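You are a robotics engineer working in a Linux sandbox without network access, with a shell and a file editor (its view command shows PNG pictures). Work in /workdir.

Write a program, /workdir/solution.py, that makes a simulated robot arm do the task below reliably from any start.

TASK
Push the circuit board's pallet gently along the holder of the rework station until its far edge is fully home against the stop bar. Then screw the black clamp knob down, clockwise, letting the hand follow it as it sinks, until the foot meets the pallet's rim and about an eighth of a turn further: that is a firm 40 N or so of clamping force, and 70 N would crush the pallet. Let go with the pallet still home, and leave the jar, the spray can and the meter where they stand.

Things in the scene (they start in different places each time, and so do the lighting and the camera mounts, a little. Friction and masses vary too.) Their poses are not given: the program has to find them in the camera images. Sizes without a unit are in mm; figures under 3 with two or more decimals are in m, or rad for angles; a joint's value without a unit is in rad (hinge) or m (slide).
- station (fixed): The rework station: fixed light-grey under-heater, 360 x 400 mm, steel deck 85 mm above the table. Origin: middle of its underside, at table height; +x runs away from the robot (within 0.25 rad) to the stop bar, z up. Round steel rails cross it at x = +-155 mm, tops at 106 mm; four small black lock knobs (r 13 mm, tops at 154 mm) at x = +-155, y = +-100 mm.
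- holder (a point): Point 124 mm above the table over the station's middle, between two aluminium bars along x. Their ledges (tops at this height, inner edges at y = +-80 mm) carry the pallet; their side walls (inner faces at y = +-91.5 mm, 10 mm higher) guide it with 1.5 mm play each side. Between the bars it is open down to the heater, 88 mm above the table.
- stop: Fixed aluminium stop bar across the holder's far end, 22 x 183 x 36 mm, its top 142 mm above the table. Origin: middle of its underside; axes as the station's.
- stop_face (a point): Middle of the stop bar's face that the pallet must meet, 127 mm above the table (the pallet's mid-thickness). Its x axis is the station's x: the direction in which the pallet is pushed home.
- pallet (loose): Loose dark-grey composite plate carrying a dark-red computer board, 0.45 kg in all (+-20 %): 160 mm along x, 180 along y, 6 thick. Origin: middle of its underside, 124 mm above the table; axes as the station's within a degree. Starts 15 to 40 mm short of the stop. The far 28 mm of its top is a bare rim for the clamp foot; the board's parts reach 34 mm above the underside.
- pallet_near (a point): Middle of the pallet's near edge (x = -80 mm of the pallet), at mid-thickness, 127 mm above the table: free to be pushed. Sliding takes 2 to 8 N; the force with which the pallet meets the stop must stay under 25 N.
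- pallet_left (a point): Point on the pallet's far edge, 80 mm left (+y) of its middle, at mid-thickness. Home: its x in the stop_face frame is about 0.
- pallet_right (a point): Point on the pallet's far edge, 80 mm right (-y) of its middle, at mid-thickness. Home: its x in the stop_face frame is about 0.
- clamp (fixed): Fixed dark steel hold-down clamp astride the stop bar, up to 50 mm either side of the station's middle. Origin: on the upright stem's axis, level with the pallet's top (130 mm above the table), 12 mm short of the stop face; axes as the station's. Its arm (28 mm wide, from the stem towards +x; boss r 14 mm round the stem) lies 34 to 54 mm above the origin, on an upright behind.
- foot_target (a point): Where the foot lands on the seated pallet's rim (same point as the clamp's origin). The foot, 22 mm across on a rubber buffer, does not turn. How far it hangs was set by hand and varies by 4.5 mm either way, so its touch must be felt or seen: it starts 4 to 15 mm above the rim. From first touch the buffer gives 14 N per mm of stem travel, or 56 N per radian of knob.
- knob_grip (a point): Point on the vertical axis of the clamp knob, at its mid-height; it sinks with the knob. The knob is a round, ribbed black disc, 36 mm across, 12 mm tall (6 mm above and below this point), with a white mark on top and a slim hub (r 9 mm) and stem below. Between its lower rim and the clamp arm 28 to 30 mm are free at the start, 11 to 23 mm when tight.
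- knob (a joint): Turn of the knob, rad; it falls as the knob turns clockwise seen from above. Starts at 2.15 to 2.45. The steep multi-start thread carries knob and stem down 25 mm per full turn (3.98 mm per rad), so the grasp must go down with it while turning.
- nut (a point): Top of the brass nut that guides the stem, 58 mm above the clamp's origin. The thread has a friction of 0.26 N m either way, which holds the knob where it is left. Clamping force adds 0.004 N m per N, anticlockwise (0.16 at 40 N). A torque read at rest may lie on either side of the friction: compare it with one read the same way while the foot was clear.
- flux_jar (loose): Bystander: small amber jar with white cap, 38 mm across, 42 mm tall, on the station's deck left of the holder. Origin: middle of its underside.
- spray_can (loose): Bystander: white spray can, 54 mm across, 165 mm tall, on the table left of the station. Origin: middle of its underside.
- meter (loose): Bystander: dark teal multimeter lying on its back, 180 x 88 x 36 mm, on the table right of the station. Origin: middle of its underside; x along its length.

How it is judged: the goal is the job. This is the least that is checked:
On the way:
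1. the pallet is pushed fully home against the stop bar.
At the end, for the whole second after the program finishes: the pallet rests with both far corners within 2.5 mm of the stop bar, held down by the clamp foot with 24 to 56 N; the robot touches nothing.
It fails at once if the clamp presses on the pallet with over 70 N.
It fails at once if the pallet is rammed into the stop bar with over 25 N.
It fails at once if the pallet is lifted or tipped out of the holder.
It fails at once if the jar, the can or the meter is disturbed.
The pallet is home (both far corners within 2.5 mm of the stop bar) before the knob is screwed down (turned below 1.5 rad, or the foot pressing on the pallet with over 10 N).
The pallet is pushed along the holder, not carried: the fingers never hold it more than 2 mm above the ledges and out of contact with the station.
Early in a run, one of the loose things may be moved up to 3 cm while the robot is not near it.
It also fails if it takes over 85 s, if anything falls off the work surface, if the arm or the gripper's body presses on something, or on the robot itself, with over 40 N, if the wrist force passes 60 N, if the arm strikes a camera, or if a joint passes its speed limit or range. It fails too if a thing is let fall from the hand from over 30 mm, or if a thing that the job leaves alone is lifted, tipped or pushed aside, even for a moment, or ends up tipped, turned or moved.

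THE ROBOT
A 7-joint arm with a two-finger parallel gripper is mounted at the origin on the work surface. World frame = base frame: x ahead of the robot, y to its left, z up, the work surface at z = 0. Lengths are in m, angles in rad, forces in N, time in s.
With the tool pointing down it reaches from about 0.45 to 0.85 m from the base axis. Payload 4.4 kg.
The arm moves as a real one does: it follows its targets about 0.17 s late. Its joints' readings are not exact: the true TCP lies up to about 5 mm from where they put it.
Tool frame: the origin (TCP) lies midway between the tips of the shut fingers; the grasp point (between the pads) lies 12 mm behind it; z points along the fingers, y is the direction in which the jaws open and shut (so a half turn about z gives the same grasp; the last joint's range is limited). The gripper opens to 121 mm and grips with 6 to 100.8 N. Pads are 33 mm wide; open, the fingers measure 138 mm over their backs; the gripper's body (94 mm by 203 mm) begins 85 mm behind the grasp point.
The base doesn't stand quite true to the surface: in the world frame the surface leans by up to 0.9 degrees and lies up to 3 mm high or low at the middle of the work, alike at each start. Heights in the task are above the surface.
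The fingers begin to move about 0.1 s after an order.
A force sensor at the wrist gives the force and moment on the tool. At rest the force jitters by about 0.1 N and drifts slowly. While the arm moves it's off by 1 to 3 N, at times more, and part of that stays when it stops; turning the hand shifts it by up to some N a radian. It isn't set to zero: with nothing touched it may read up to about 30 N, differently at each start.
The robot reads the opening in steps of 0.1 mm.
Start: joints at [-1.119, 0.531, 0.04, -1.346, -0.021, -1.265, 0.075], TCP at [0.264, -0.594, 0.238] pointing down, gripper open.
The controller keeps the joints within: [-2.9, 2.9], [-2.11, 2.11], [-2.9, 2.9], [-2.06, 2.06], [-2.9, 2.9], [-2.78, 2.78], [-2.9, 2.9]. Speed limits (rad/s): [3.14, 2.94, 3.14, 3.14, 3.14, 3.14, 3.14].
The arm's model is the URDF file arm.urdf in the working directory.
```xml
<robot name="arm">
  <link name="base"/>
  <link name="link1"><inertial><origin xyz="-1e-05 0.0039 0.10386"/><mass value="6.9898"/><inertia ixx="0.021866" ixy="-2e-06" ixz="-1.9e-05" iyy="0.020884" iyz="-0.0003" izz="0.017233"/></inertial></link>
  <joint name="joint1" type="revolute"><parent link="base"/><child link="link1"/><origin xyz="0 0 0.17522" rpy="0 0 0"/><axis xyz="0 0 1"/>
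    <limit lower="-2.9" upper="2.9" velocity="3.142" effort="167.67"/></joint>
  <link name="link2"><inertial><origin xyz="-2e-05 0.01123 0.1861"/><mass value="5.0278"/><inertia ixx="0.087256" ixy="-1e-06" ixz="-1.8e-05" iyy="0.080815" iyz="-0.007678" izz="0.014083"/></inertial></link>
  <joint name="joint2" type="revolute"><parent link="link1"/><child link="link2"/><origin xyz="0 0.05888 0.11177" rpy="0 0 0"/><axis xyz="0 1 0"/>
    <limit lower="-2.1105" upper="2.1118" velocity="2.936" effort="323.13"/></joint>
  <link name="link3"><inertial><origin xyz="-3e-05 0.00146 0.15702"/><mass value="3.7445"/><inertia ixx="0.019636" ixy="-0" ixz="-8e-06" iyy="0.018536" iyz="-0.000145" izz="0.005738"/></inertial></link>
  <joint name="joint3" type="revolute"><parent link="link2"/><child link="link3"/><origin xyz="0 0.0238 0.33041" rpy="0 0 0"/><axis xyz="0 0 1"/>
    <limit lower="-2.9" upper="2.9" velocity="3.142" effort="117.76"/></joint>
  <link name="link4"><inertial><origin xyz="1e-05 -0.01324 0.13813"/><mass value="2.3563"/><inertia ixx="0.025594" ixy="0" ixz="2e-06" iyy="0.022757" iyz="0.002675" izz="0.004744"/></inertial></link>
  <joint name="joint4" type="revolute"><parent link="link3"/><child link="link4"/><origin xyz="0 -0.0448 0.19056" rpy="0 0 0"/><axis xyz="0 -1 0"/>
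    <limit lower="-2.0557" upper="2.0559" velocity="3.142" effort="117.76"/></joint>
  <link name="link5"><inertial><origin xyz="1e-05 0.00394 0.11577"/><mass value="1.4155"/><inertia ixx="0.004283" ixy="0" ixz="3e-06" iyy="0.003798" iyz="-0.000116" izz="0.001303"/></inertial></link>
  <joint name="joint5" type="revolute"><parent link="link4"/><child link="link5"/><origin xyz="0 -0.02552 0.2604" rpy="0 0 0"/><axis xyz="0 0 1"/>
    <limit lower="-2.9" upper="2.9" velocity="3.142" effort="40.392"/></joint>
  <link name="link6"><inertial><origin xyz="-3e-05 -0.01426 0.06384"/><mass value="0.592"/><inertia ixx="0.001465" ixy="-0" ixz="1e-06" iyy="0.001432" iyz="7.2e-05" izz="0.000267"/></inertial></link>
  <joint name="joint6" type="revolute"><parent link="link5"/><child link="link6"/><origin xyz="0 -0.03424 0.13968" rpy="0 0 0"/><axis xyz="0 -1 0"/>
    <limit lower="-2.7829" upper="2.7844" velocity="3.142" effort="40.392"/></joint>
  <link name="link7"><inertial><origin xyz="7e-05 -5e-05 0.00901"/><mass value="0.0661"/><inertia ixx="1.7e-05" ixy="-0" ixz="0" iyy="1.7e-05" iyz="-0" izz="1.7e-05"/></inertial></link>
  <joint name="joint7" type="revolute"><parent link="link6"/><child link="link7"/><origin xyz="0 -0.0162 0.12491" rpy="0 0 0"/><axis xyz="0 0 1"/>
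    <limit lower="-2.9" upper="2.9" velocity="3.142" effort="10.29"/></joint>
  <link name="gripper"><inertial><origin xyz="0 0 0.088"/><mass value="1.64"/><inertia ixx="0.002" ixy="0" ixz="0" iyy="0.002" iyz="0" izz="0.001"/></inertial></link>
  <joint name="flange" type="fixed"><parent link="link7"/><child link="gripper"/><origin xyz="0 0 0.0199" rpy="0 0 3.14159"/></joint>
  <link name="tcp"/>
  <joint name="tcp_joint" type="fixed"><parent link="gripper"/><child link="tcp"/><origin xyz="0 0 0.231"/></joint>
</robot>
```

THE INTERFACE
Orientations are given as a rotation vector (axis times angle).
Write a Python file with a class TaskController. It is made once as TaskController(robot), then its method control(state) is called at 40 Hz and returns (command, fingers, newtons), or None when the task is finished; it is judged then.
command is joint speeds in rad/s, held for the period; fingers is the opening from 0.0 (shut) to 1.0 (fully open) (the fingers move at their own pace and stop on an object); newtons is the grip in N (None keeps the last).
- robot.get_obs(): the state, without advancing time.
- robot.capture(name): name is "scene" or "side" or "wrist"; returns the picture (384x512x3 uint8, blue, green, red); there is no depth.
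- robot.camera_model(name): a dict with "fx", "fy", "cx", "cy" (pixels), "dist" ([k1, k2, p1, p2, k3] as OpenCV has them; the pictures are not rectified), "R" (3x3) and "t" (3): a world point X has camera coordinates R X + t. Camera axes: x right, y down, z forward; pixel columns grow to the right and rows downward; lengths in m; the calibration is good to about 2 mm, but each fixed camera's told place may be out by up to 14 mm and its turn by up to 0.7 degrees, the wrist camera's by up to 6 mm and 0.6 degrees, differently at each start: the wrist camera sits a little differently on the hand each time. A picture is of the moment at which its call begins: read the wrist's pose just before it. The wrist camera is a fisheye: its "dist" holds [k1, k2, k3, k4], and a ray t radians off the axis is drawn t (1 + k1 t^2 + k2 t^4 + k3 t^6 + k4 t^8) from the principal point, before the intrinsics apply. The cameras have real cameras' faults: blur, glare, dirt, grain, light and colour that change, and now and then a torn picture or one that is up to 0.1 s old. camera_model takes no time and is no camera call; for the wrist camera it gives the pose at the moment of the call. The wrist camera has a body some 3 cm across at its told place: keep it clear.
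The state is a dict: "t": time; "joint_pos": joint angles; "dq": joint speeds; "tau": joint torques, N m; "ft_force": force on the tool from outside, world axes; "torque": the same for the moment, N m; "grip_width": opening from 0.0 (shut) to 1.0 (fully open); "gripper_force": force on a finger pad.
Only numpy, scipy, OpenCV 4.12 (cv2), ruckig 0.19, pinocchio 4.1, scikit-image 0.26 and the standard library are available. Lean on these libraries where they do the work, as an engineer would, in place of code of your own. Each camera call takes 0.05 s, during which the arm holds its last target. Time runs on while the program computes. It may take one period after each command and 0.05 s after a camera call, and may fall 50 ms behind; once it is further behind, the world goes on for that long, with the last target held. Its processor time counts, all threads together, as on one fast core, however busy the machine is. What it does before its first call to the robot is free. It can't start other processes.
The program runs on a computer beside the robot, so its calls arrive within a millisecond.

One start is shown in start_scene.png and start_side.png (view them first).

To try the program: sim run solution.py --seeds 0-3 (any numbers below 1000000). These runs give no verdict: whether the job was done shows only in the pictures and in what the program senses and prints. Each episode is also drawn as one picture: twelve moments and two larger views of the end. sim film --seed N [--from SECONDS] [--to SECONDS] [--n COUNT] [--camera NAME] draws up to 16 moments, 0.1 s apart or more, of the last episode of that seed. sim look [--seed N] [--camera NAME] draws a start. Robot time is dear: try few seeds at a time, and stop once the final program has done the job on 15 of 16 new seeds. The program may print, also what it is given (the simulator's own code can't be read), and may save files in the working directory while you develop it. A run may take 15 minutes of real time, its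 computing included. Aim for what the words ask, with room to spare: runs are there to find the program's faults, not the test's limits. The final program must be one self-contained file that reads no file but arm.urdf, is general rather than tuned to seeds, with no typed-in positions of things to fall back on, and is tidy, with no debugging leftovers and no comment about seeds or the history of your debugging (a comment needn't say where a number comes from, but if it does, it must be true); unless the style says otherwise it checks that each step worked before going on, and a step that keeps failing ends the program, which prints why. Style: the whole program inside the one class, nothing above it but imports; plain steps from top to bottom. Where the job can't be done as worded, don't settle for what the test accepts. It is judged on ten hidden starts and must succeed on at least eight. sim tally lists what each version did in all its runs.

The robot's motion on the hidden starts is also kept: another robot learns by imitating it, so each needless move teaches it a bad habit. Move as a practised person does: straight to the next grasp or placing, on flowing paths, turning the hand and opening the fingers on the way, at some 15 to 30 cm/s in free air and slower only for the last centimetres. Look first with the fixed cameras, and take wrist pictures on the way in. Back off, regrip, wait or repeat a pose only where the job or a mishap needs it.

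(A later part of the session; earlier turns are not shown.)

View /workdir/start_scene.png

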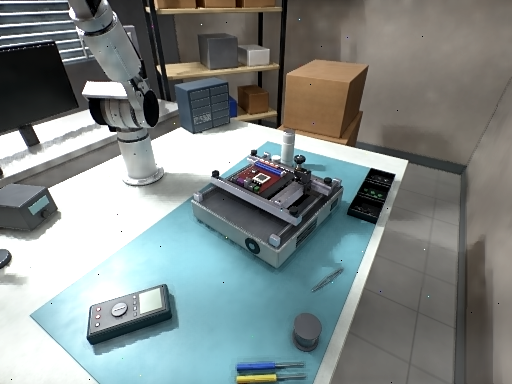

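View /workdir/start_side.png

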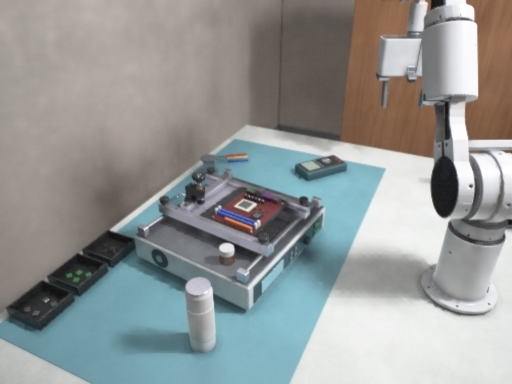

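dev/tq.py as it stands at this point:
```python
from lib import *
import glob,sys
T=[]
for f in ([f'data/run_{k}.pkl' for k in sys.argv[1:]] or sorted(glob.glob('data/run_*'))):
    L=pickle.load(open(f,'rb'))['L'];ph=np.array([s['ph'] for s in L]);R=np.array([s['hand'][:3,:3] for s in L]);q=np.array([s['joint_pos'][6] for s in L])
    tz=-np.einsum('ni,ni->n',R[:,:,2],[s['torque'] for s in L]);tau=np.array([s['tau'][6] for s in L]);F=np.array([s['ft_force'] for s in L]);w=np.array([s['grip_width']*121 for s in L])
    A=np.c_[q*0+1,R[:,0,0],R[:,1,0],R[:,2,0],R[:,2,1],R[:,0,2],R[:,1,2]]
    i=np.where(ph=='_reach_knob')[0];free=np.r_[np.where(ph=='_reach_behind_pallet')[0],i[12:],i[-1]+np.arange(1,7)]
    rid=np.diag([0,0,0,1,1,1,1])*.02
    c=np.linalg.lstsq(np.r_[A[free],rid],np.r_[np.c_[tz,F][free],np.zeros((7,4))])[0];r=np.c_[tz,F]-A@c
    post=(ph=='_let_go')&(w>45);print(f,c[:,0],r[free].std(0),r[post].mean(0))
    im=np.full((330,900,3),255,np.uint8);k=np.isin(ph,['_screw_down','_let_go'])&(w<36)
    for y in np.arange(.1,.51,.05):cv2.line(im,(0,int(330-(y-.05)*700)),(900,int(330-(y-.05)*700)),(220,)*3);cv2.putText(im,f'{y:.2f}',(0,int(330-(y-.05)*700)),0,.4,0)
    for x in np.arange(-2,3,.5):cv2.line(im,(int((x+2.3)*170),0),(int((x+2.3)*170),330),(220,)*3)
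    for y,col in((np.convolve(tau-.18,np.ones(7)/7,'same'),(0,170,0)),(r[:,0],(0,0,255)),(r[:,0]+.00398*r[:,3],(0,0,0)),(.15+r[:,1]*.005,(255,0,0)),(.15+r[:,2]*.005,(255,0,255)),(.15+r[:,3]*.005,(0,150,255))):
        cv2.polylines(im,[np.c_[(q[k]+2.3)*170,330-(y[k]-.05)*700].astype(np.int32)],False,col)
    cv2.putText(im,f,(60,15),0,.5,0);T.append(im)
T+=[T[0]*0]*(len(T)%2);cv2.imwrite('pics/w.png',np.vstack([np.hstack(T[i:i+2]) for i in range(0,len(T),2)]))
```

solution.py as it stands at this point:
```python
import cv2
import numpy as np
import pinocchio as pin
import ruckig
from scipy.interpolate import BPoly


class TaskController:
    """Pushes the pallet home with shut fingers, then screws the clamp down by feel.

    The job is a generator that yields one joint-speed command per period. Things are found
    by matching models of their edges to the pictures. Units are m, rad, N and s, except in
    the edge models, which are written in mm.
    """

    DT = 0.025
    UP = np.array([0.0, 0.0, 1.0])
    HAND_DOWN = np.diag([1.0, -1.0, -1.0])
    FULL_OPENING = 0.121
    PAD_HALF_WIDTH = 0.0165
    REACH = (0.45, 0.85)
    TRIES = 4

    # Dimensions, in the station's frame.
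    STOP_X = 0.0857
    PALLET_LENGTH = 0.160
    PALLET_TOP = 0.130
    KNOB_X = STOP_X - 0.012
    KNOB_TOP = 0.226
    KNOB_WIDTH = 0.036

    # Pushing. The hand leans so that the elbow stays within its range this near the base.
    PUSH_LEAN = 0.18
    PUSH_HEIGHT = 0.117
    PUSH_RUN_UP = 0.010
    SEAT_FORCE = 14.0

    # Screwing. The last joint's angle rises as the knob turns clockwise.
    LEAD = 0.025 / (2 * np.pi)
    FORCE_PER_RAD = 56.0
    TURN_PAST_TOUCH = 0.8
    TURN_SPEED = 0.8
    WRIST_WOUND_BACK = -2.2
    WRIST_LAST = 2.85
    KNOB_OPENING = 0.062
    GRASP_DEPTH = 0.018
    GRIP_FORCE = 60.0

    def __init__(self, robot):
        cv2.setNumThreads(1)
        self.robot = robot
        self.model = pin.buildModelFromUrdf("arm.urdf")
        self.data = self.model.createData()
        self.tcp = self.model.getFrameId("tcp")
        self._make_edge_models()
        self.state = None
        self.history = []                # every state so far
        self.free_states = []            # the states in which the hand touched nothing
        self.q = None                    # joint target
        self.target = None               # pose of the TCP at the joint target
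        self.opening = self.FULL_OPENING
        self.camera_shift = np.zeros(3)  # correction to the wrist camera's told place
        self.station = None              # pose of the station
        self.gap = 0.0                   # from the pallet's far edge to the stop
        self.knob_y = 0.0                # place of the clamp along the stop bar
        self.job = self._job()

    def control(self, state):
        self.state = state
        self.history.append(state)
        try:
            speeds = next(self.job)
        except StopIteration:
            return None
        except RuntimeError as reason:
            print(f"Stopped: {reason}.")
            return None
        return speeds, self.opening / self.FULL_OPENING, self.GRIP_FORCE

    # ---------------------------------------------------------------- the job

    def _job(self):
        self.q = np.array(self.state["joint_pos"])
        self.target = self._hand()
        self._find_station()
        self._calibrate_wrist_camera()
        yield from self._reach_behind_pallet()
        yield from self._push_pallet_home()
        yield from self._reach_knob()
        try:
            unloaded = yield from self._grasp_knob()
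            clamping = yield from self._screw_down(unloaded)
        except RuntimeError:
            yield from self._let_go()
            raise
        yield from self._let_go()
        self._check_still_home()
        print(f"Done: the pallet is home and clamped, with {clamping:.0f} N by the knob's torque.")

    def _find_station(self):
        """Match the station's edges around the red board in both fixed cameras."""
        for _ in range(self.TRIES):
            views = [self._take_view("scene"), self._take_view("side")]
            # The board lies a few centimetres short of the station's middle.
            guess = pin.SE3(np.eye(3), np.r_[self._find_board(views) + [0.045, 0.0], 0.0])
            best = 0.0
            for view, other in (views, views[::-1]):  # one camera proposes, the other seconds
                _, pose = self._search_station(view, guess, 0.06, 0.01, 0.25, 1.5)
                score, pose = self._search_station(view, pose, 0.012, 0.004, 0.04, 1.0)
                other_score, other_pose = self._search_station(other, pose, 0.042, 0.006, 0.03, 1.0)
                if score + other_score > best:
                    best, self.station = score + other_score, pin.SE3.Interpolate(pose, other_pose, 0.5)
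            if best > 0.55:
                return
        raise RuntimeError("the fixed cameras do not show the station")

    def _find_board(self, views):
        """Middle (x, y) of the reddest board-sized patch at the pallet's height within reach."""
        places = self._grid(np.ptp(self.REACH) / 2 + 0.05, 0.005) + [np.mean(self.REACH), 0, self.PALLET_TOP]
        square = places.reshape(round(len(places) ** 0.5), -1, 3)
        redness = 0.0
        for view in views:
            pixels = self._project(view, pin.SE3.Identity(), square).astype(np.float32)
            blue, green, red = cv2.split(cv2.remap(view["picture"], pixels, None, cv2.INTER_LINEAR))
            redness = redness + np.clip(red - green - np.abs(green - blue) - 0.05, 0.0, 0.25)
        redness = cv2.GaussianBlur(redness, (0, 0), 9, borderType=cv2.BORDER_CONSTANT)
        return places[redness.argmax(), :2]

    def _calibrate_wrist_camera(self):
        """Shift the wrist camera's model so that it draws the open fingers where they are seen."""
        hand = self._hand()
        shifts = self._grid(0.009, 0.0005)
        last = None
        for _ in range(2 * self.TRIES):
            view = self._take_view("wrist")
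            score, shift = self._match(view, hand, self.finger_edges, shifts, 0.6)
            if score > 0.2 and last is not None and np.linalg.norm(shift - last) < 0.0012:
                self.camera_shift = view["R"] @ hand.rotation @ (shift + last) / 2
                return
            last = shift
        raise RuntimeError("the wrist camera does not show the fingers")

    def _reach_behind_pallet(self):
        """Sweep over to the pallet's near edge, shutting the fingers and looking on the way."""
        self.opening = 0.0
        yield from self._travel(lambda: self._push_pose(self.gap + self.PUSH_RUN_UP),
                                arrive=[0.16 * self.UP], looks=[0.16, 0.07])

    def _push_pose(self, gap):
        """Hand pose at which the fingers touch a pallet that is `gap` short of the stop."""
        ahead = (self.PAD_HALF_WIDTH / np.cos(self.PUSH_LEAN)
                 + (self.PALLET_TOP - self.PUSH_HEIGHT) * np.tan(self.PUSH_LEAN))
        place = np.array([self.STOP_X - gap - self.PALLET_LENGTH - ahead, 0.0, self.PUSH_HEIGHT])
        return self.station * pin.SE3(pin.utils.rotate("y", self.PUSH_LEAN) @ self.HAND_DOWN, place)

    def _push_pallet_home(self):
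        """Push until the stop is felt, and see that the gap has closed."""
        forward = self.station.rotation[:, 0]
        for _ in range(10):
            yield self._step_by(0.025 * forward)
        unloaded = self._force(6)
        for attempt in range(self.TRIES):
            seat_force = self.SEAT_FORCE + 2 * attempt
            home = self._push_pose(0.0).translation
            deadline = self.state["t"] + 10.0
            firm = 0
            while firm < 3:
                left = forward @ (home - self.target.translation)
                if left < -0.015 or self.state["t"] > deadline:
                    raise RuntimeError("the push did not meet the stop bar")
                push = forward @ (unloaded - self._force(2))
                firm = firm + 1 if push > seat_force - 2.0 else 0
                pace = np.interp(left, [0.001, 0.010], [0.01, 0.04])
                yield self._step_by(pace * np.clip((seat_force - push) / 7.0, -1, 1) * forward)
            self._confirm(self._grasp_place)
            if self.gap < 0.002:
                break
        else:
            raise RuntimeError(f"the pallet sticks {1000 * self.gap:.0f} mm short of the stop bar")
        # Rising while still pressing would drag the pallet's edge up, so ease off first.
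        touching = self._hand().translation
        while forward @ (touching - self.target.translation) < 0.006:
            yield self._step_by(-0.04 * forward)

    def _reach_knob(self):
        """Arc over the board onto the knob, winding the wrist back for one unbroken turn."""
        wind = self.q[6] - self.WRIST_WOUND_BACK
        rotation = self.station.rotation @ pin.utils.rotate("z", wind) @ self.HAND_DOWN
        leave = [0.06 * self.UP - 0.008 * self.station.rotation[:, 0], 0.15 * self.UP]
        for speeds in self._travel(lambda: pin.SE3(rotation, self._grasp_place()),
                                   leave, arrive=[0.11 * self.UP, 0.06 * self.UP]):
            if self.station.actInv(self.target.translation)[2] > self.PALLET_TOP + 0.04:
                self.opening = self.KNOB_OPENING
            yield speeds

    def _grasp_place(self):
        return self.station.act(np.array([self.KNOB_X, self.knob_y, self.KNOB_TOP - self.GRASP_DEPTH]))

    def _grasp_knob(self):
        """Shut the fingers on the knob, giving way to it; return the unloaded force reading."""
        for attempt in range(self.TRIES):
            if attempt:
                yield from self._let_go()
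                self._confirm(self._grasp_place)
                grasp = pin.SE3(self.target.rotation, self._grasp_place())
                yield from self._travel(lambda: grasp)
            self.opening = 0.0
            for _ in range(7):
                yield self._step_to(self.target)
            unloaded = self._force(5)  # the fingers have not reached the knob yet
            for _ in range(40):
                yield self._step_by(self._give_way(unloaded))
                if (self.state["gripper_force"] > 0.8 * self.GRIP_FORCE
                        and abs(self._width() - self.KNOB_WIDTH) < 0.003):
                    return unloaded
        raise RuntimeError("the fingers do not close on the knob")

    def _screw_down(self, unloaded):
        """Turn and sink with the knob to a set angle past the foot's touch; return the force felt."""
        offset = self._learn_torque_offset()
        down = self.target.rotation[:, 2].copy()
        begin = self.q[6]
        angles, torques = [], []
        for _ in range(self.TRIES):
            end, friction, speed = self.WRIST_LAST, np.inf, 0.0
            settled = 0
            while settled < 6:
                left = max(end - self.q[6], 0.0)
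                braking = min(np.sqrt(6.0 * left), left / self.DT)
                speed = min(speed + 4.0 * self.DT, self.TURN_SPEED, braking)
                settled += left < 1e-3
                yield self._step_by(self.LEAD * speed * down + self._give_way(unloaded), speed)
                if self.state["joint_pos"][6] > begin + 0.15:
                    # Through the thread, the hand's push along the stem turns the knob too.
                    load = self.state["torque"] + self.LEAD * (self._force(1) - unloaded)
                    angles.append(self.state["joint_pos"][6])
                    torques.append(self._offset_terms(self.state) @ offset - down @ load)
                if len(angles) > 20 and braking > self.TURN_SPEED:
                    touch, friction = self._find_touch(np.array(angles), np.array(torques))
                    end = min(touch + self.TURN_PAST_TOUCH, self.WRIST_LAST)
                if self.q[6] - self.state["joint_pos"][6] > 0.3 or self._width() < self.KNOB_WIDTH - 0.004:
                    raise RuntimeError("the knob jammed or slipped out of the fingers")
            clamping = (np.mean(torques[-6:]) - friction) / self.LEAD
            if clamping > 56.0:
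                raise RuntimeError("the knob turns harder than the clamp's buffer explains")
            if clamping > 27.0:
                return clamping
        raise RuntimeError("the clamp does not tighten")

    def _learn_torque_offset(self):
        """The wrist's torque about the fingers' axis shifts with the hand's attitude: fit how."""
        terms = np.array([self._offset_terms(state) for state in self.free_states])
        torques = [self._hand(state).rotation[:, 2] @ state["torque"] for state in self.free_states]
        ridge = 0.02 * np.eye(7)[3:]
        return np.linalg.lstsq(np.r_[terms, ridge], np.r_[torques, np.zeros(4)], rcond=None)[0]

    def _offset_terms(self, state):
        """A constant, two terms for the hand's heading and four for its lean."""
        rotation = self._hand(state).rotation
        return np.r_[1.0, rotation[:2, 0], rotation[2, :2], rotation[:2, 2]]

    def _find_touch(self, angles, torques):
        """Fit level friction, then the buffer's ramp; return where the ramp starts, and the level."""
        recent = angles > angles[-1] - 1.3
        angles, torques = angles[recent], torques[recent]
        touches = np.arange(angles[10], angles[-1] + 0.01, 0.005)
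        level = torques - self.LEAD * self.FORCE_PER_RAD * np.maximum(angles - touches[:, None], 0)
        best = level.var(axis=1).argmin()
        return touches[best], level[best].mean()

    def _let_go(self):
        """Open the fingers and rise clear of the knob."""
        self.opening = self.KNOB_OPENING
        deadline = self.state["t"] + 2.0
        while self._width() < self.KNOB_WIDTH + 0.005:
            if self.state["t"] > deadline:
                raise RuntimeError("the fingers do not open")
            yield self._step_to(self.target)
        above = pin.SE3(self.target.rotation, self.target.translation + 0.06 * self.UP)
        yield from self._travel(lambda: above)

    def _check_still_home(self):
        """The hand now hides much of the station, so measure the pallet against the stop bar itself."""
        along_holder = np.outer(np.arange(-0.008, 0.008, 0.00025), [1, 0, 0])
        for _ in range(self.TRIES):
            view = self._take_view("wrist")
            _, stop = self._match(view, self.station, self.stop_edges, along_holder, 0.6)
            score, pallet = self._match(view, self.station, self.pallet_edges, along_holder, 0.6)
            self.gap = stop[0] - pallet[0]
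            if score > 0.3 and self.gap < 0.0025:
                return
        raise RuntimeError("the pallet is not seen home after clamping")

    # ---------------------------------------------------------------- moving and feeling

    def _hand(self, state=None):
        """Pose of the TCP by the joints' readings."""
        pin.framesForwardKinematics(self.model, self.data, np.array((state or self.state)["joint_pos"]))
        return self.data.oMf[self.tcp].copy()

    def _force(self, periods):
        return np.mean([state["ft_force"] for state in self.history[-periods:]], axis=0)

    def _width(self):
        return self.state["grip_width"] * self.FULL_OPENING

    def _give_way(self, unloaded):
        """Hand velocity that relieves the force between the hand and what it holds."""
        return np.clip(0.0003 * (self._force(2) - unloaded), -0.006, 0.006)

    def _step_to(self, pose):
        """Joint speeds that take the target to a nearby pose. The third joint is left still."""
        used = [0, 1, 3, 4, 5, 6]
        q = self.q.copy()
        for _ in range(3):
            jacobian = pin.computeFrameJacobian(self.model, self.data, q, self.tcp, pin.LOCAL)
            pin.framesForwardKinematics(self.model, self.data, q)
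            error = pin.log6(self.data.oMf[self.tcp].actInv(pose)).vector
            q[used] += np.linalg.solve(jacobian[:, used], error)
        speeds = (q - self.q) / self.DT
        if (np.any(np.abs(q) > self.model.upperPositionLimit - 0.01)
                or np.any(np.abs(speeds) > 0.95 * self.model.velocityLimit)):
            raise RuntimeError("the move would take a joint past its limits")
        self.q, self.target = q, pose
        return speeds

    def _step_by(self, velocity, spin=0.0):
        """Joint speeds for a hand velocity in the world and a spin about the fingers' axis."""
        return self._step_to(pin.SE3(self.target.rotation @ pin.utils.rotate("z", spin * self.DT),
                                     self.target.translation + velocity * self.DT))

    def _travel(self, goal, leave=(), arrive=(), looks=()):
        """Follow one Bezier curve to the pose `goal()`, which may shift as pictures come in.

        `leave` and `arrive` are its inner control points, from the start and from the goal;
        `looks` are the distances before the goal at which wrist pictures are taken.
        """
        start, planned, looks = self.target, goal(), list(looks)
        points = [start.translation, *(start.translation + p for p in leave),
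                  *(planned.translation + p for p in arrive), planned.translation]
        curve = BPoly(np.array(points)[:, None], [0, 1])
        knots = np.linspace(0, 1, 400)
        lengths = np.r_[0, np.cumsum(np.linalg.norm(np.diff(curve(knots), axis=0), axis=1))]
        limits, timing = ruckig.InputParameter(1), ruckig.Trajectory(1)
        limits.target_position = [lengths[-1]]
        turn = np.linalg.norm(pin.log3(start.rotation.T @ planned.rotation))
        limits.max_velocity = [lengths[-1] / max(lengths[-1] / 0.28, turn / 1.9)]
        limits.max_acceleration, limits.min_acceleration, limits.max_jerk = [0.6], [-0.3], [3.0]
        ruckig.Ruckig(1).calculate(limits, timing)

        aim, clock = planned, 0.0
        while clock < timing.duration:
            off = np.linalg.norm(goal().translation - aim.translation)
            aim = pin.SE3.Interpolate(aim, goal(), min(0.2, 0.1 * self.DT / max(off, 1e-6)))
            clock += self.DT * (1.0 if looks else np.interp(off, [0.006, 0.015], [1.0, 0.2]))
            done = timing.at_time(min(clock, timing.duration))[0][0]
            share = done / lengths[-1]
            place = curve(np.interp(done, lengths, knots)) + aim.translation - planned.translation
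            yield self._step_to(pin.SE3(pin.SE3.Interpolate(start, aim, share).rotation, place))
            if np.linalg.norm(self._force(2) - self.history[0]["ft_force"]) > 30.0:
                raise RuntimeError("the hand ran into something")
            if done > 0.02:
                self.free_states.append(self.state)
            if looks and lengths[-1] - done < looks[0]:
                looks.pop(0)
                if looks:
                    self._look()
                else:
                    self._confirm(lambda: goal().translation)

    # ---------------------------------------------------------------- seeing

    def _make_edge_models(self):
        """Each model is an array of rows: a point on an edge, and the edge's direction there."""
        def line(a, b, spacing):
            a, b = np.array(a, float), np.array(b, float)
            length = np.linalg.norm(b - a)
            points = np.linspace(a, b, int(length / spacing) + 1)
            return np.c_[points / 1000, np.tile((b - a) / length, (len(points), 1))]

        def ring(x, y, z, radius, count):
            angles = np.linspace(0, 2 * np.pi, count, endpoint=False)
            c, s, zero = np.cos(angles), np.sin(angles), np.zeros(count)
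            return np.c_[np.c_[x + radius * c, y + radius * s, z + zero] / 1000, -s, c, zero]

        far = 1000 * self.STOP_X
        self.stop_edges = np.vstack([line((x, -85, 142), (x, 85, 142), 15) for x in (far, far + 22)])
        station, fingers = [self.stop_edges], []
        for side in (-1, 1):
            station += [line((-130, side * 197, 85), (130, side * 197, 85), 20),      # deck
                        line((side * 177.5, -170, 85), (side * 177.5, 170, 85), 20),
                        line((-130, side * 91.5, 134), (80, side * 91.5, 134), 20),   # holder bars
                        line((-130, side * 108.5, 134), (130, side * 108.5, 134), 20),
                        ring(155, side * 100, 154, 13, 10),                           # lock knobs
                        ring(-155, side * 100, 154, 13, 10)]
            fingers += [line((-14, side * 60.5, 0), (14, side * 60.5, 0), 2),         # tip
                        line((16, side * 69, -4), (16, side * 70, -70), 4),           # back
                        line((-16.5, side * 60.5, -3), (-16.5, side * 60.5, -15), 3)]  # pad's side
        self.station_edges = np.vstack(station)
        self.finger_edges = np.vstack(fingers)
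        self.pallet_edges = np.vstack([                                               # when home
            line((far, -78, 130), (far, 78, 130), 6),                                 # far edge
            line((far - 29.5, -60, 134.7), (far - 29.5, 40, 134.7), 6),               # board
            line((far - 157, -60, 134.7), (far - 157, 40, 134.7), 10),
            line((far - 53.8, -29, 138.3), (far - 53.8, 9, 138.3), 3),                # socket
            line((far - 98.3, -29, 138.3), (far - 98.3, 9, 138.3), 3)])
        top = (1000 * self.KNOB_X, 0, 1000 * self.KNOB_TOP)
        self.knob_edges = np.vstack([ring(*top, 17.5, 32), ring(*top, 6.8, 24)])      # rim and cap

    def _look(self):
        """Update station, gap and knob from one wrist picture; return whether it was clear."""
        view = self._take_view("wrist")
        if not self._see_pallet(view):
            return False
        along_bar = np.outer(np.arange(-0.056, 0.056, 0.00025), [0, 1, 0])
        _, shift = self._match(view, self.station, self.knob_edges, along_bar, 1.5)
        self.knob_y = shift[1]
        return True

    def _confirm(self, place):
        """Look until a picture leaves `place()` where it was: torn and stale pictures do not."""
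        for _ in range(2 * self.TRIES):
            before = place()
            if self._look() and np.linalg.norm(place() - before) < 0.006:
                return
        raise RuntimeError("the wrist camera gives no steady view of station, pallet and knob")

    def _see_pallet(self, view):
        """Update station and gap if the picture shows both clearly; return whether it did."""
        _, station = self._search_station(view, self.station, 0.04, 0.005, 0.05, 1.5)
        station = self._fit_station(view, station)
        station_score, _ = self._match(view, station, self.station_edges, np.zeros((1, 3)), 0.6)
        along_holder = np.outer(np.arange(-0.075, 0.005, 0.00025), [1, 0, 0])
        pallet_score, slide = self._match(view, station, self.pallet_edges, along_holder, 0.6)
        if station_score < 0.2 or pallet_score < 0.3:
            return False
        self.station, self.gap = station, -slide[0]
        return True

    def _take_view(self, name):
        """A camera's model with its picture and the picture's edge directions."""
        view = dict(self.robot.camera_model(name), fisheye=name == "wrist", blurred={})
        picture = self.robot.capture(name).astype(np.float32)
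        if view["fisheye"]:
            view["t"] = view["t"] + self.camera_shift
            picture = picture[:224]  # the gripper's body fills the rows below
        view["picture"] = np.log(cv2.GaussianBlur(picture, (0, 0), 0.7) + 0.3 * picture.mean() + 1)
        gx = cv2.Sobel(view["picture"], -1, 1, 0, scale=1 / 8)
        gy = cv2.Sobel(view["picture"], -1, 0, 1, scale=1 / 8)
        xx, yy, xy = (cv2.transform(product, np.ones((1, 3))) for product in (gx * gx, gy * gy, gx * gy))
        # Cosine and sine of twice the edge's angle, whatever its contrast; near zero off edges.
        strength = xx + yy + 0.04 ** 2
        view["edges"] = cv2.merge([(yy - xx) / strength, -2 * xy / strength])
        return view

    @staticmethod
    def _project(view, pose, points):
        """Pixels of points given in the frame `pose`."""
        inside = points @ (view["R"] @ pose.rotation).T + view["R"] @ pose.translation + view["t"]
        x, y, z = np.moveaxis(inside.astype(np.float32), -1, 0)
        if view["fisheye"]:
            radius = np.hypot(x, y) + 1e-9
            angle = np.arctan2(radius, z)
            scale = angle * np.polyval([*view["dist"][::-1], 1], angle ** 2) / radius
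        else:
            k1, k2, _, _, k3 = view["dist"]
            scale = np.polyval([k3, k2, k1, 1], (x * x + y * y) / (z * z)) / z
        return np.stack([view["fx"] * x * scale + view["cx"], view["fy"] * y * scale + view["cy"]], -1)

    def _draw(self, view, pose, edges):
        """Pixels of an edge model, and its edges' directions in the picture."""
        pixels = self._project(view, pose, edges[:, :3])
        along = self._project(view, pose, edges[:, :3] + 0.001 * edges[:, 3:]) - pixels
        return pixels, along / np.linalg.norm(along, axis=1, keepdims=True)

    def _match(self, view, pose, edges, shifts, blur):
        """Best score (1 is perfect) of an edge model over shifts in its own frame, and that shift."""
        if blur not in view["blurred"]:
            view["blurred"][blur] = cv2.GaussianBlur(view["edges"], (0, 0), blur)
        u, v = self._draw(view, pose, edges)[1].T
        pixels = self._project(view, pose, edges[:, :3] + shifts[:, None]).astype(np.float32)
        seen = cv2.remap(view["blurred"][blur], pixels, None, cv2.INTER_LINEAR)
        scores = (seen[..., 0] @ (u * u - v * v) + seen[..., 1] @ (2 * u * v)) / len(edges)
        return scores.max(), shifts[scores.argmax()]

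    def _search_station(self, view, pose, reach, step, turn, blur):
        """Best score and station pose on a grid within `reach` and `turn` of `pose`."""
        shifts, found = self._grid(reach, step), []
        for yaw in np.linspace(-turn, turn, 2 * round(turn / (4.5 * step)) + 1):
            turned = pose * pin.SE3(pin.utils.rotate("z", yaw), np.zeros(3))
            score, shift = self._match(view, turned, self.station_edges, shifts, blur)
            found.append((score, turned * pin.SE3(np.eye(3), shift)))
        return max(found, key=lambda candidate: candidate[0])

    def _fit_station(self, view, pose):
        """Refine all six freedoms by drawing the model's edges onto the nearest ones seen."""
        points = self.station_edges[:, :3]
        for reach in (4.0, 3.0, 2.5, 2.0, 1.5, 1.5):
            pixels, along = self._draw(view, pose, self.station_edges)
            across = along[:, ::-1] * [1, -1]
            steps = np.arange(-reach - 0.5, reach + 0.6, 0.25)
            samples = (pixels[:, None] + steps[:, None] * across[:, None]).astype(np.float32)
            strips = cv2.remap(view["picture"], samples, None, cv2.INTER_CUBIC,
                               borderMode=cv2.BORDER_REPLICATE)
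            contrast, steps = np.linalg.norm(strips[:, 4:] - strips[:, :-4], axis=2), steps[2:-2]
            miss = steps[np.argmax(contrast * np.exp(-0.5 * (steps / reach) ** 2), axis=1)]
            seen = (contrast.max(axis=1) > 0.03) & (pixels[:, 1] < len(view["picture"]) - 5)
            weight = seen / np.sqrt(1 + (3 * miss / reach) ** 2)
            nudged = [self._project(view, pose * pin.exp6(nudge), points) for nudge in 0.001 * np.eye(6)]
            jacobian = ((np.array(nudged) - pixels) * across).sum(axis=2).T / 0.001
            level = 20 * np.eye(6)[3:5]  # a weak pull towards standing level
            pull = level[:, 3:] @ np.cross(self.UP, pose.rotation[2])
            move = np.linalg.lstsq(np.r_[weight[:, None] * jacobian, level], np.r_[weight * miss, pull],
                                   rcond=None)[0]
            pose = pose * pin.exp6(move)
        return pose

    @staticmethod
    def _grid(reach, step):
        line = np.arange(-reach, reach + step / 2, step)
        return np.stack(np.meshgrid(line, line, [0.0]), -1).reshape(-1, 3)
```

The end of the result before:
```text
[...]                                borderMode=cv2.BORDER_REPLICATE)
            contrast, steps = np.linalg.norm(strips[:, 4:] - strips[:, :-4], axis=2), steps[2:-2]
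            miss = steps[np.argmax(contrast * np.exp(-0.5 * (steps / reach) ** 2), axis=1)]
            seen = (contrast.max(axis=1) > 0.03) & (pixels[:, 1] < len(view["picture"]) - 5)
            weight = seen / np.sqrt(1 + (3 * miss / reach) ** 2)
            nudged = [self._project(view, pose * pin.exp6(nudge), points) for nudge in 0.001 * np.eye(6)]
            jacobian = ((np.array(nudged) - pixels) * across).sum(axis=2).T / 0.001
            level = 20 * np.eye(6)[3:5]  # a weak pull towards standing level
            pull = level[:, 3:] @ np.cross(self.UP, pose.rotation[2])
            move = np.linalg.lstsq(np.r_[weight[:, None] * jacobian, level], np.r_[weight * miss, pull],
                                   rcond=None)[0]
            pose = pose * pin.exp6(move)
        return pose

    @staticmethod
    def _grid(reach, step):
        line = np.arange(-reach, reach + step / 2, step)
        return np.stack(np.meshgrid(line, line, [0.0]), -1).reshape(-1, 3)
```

```bash
cd /workdir; sed -i 's/if score > 0.3 and self.gap < 0.0025/if score > 0.2 and self.gap < 0.0025/' solution.py; sim run solution.py --seeds 100-105
```

```text
seed 100: ran (15.87 s)
  peaks (forces smoothed over 0.04 s; joint_speed as a share of its limit): {'wrist_N': 17.06, 'joint_speed': 0.63}
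  printed:
    Done: the pallet is home and clamped, with 35 N by the knob's torque.
seed 101: ran (15.4 s)
  peaks (forces smoothed over 0.04 s; joint_speed as a share of its limit): {'wrist_N': 17.14, 'joint_speed': 0.59}
  printed:
    Done: the pallet is home and clamped, with 34 N by the knob's torque.
seed 102: ran (14.95 s)
  peaks (forces smoothed over 0.04 s; joint_speed as a share of its limit): {'wrist_N': 17.28, 'joint_speed': 0.64}
  printed:
    Done: the pallet is home and clamped, with 36 N by the knob's torque.
seed 103: ran (14.35 s)
  peaks (forces smoothed over 0.04 s; joint_speed as a share of its limit): {'wrist_N': 16.14, 'joint_speed': 0.59}
  printed:
    Done: the pallet is home and clamped, with 35 N by the knob's torque.
seed 104: ran (15.1 s)
  peaks (forces smoothed over 0.04 s; joint_speed as a share of its limit): {'wrist_N': 16.73, 'joint_speed': 0.63}
  printed:
    Done: the pallet is home and clamped, with 35 N by the knob's torque.
seed 105: ran (14.3 s)
  peaks (forces smoothed over 0.04 s; joint_speed as a share of its limit): {'wrist_N': 17.0, 'joint_speed': 0.65}
  printed:
    Done: the pallet is home and clamped, with 36 N by the knob's torque.
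seed 100 drawn, picture: /workdir/pics/film_39_100.png
seed 101 drawn, picture: /workdir/pics/film_39_101.png
seed 102 drawn, picture: /workdir/pics/film_39_102.png
seed 103 drawn, picture: /workdir/pics/film_39_103.png
seed 104 drawn, picture: /workdir/pics/film_39_104.png
seed 105 drawn, picture: /workdir/pics/film_39_105.png
6 run
```

```bash
cd /workdir; sim run solution.py --seeds 106-115 | grep -v -e drawn -e printed; python - <<'E'
import cv2,glob,numpy as np
T=[]
for s in range(100,116):
    im=cv2.imread(glob.glob(f'pics/film_*_{s}.png')[0])
    t=np.hstack([np.vstack([im[50:225,20:250],im[500:675,920:1150]]),im[775:1125,680:1080]]);cv2.putText(t,str(s),(240,20),0,.6,(0,255,255));T.append(t)
T+=[T[0]*0]*2
cv2.imwrite('pics/w.png',np.vstack([np.hstack(T[i:i+3]) for i in range(0,18,3)]))
E
sim tally
```

View /workdir/pics/w.png

```text
seed 106: ran (13.17 s)
  peaks (forces smoothed over 0.04 s; joint_speed as a share of its limit): {'wrist_N': 15.77, 'joint_speed': 0.63}
    Done: the pallet is home and clamped, with 36 N by the knob's torque.
seed 107: ran (7.57 s)
  peaks (forces smoothed over 0.04 s; joint_speed as a share of its limit): {'wrist_N': 25.43, 'joint_speed': 0.18}
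    Stopped: the pallet sticks 36 mm short of the stop bar.
seed 108: ran (15.75 s)
  peaks (forces smoothed over 0.04 s; joint_speed as a share of its limit): {'wrist_N': 16.19, 'joint_speed': 0.66}
    Done: the pallet is home and clamped, with 35 N by the knob's torque.
seed 109: ran (14.05 s)
  peaks (forces smoothed over 0.04 s; joint_speed as a share of its limit): {'wrist_N': 16.9, 'joint_speed': 0.66}
    Done: the pallet is home and clamped, with 35 N by the knob's torque.
seed 110: ran (15.52 s)
  peaks (forces smoothed over 0.04 s; joint_speed as a share of its limit): {'wrist_N': 16.54, 'joint_speed': 0.6}
    Done: the pallet is home and clamped, with 35 N by the knob's torque.
seed 111: ran (16.3 s)
  peaks (forces smoothed over 0.04 s; joint_speed as a share of its limit): {'wrist_N': 16.31, 'joint_speed': 0.62}
    Done: the pallet is home and clamped, with 33 N by the knob's torque.
seed 112: ran (14.07 s)
  peaks (forces smoothed over 0.04 s; joint_speed as a share of its limit): {'wrist_N': 16.61, 'joint_speed': 0.65}
    Done: the pallet is home and clamped, with 35 N by the knob's torque.
seed 113: ran (13.67 s)
  peaks (forces smoothed over 0.04 s; joint_speed as a share of its limit): {'wrist_N': 17.37, 'joint_speed': 0.56}
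    Done: the pallet is home and clamped, with 34 N by the knob's torque.
seed 114: ran (14.7 s)
  peaks (forces smoothed over 0.04 s; joint_speed as a share of its limit): {'wrist_N': 16.92, 'joint_speed': 0.65}
    Done: the pallet is home and clamped, with 35 N by the knob's torque.
seed 115: ran (13.65 s)
  peaks (forces smoothed over 0.04 s; joint_speed as a share of its limit): {'wrist_N': 16.53, 'joint_speed': 0.63}
    Done: the pallet is home and clamped, with 34 N by the knob's torque.
10 run
version 1, dev/probe0.py: 1 runs, on seeds 0; peak wrist force 0 N, highest fall 0 mm, largest shift of a thing to be left alone 0 mm
version 2, dev/probe0.py: 11 runs, on seeds 1-11; peak wrist force 0 N, highest fall 0 mm, largest shift of a thing to be left alone 0 mm
version 3, dev/survey.py: 3 runs, on seeds 0-2; peak wrist force 1 N, highest fall 0 mm, largest shift of a thing to be left alone 0 mm
version 4, dev/logged.py: 1 runs, on seeds 0; peak wrist force 60 N, highest fall 0 mm, largest shift of a thing to be left alone 0 mm
version 5, dev/logged.py: 6 runs, on seeds 0-5; peak wrist force 18 N, highest fall 0 mm, largest shift of a thing to be left alone 0 mm
version 6, dev/logged.py: 10 runs, on seeds 6-11; peak wrist force 18 N, highest fall 0 mm, largest shift of a thing to be left alone 0 mm
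version 7, dev/fault.py: 1 runs, on seeds 8; peak wrist force 18 N, highest fall 0 mm, largest shift of a thing to be left alone 0 mm
version 8, solution.py as it stands: 16 runs, on seeds 100-115; peak wrist force 25 N, highest fall 0 mm, largest shift of a thing to be left alone 0 mm
```

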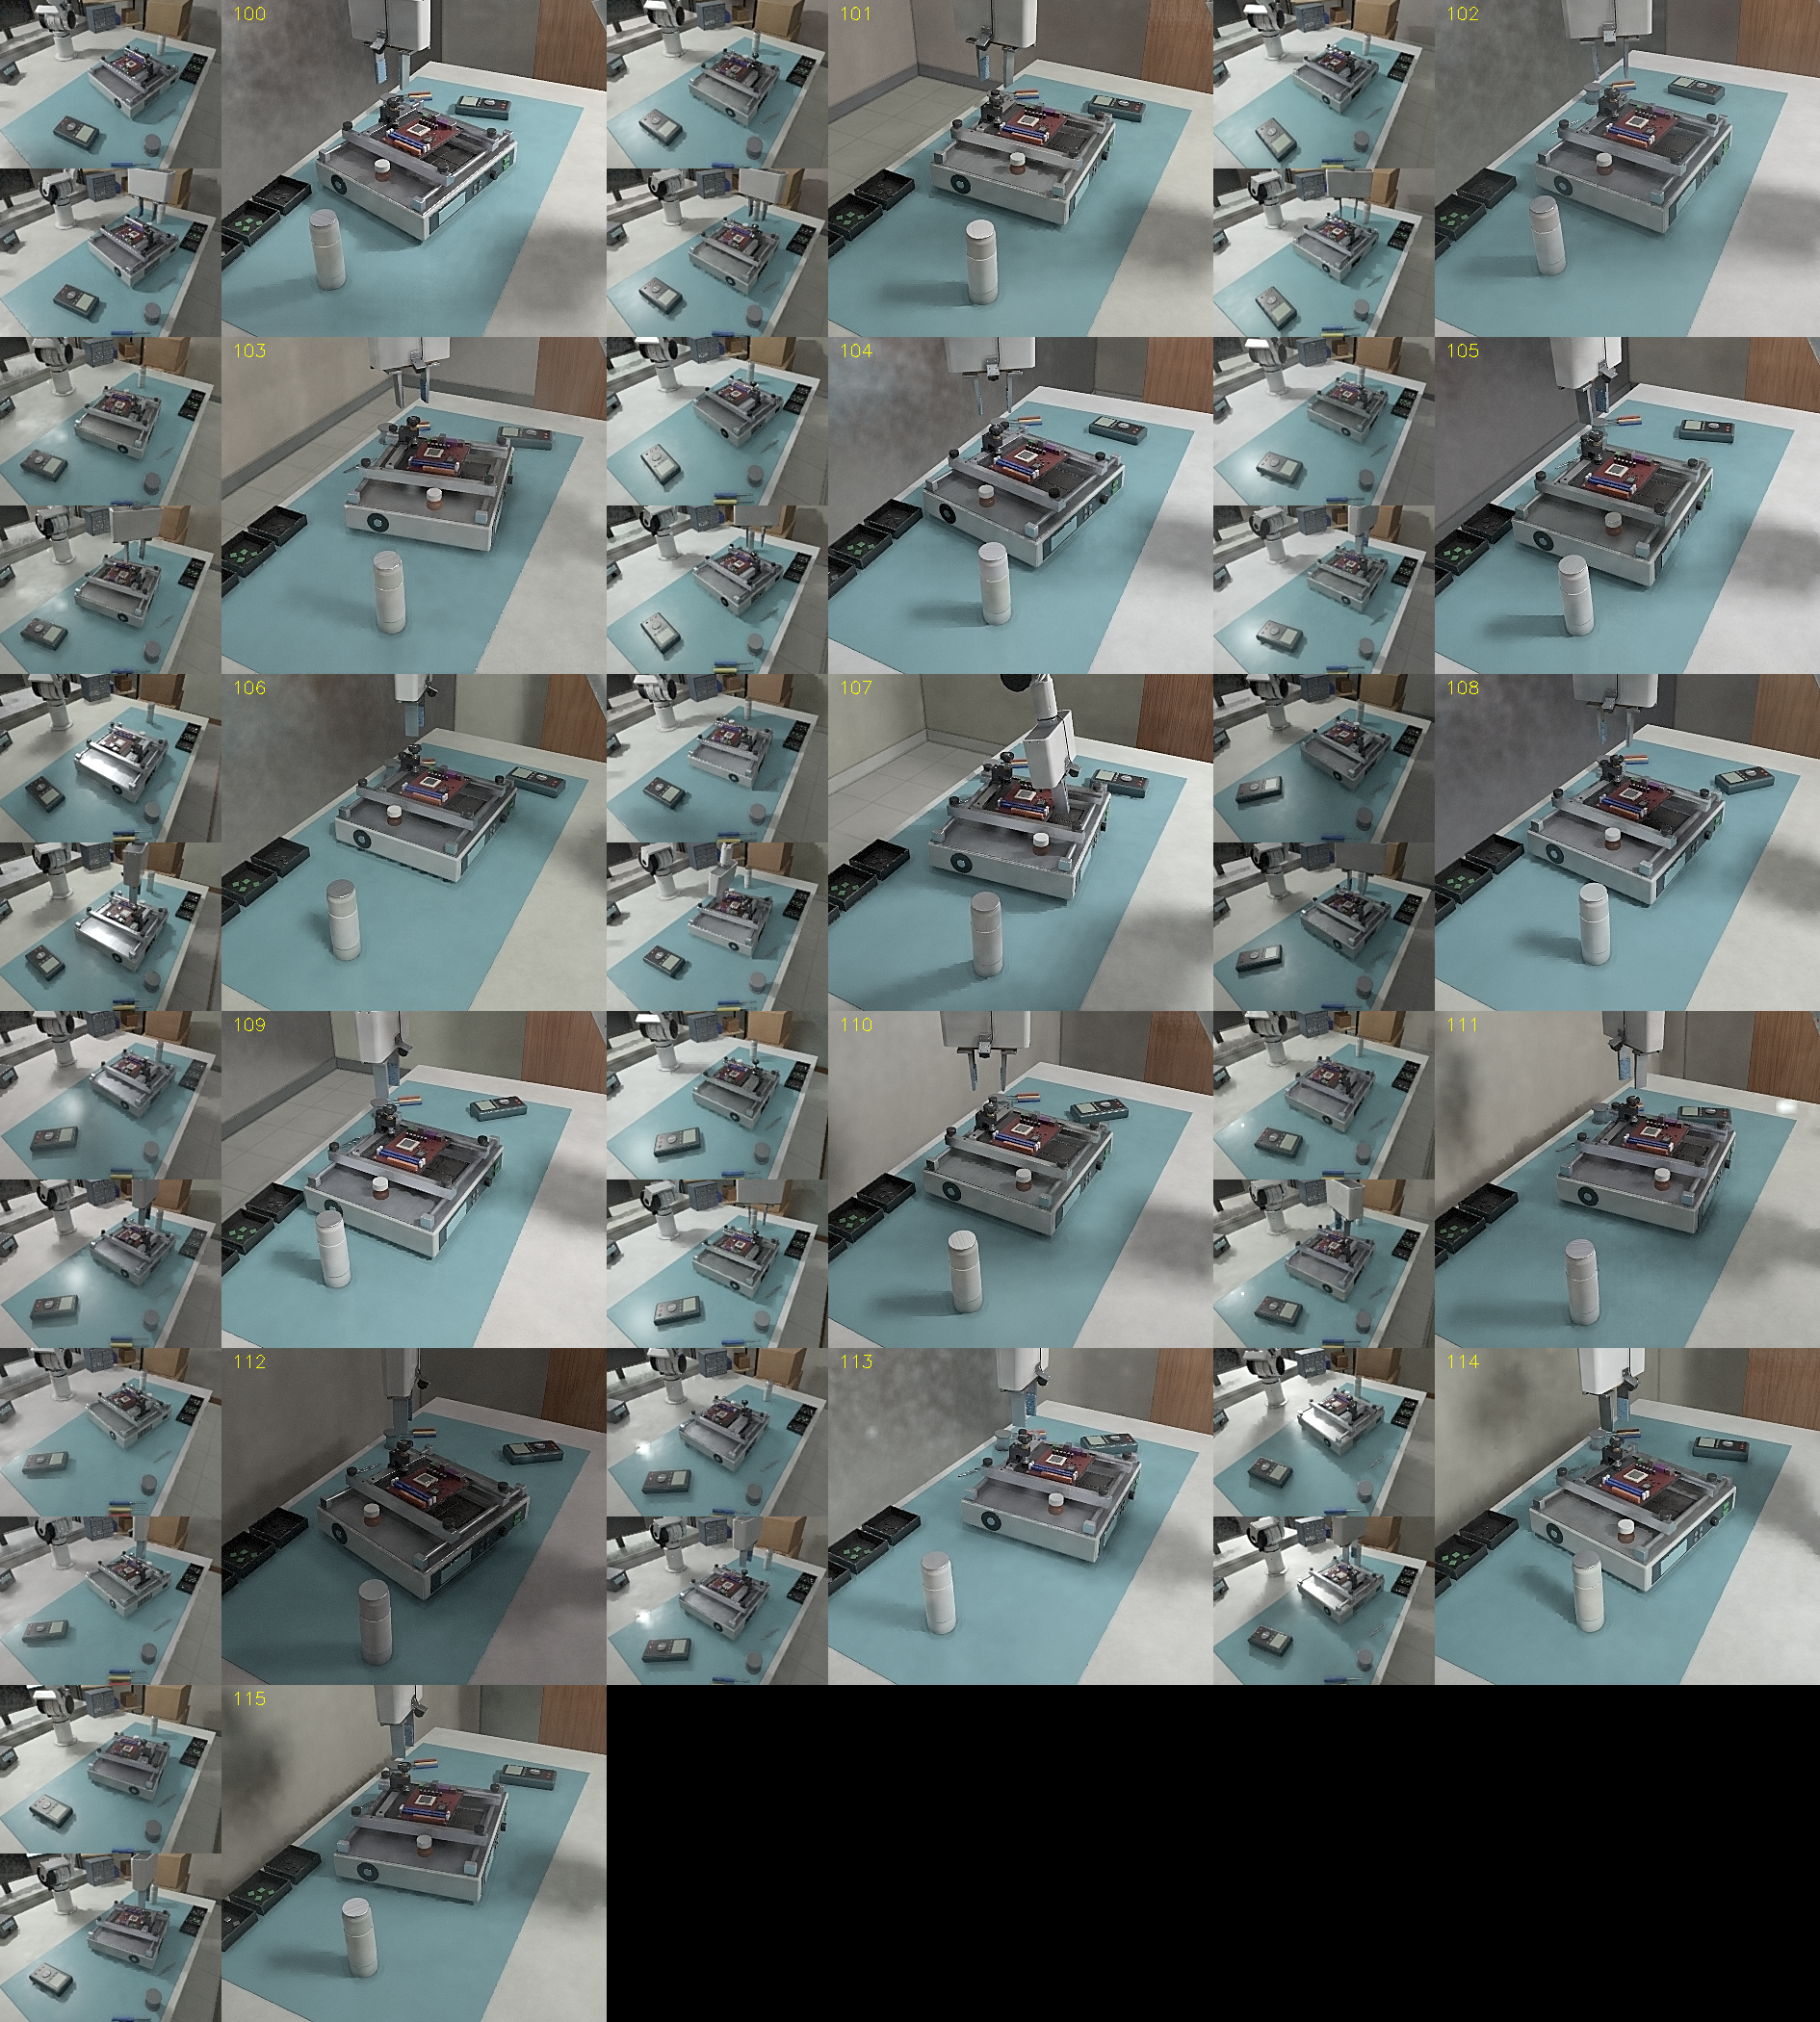

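```bash
cd /workdir; f=$(sim film --seed 107 --from 2.8 --to 6.4 --n 4 --camera wrist | grep -o '/workdir.*png'); python - $f <<'E'
import cv2,glob,sys,numpy as np
a=cv2.imread(sys.argv[1]);b=cv2.imread(glob.glob('pics/film_*_107.png')[0])[675:]
cv2.imwrite('pics/w.png',np.vstack([cv2.resize(x,(1600,int(1600*x.shape[0]/x.shape[1])),interpolation=cv2.INTER_CUBIC) for x in(a,b)]))
E
```

View /workdir/pics/w.png

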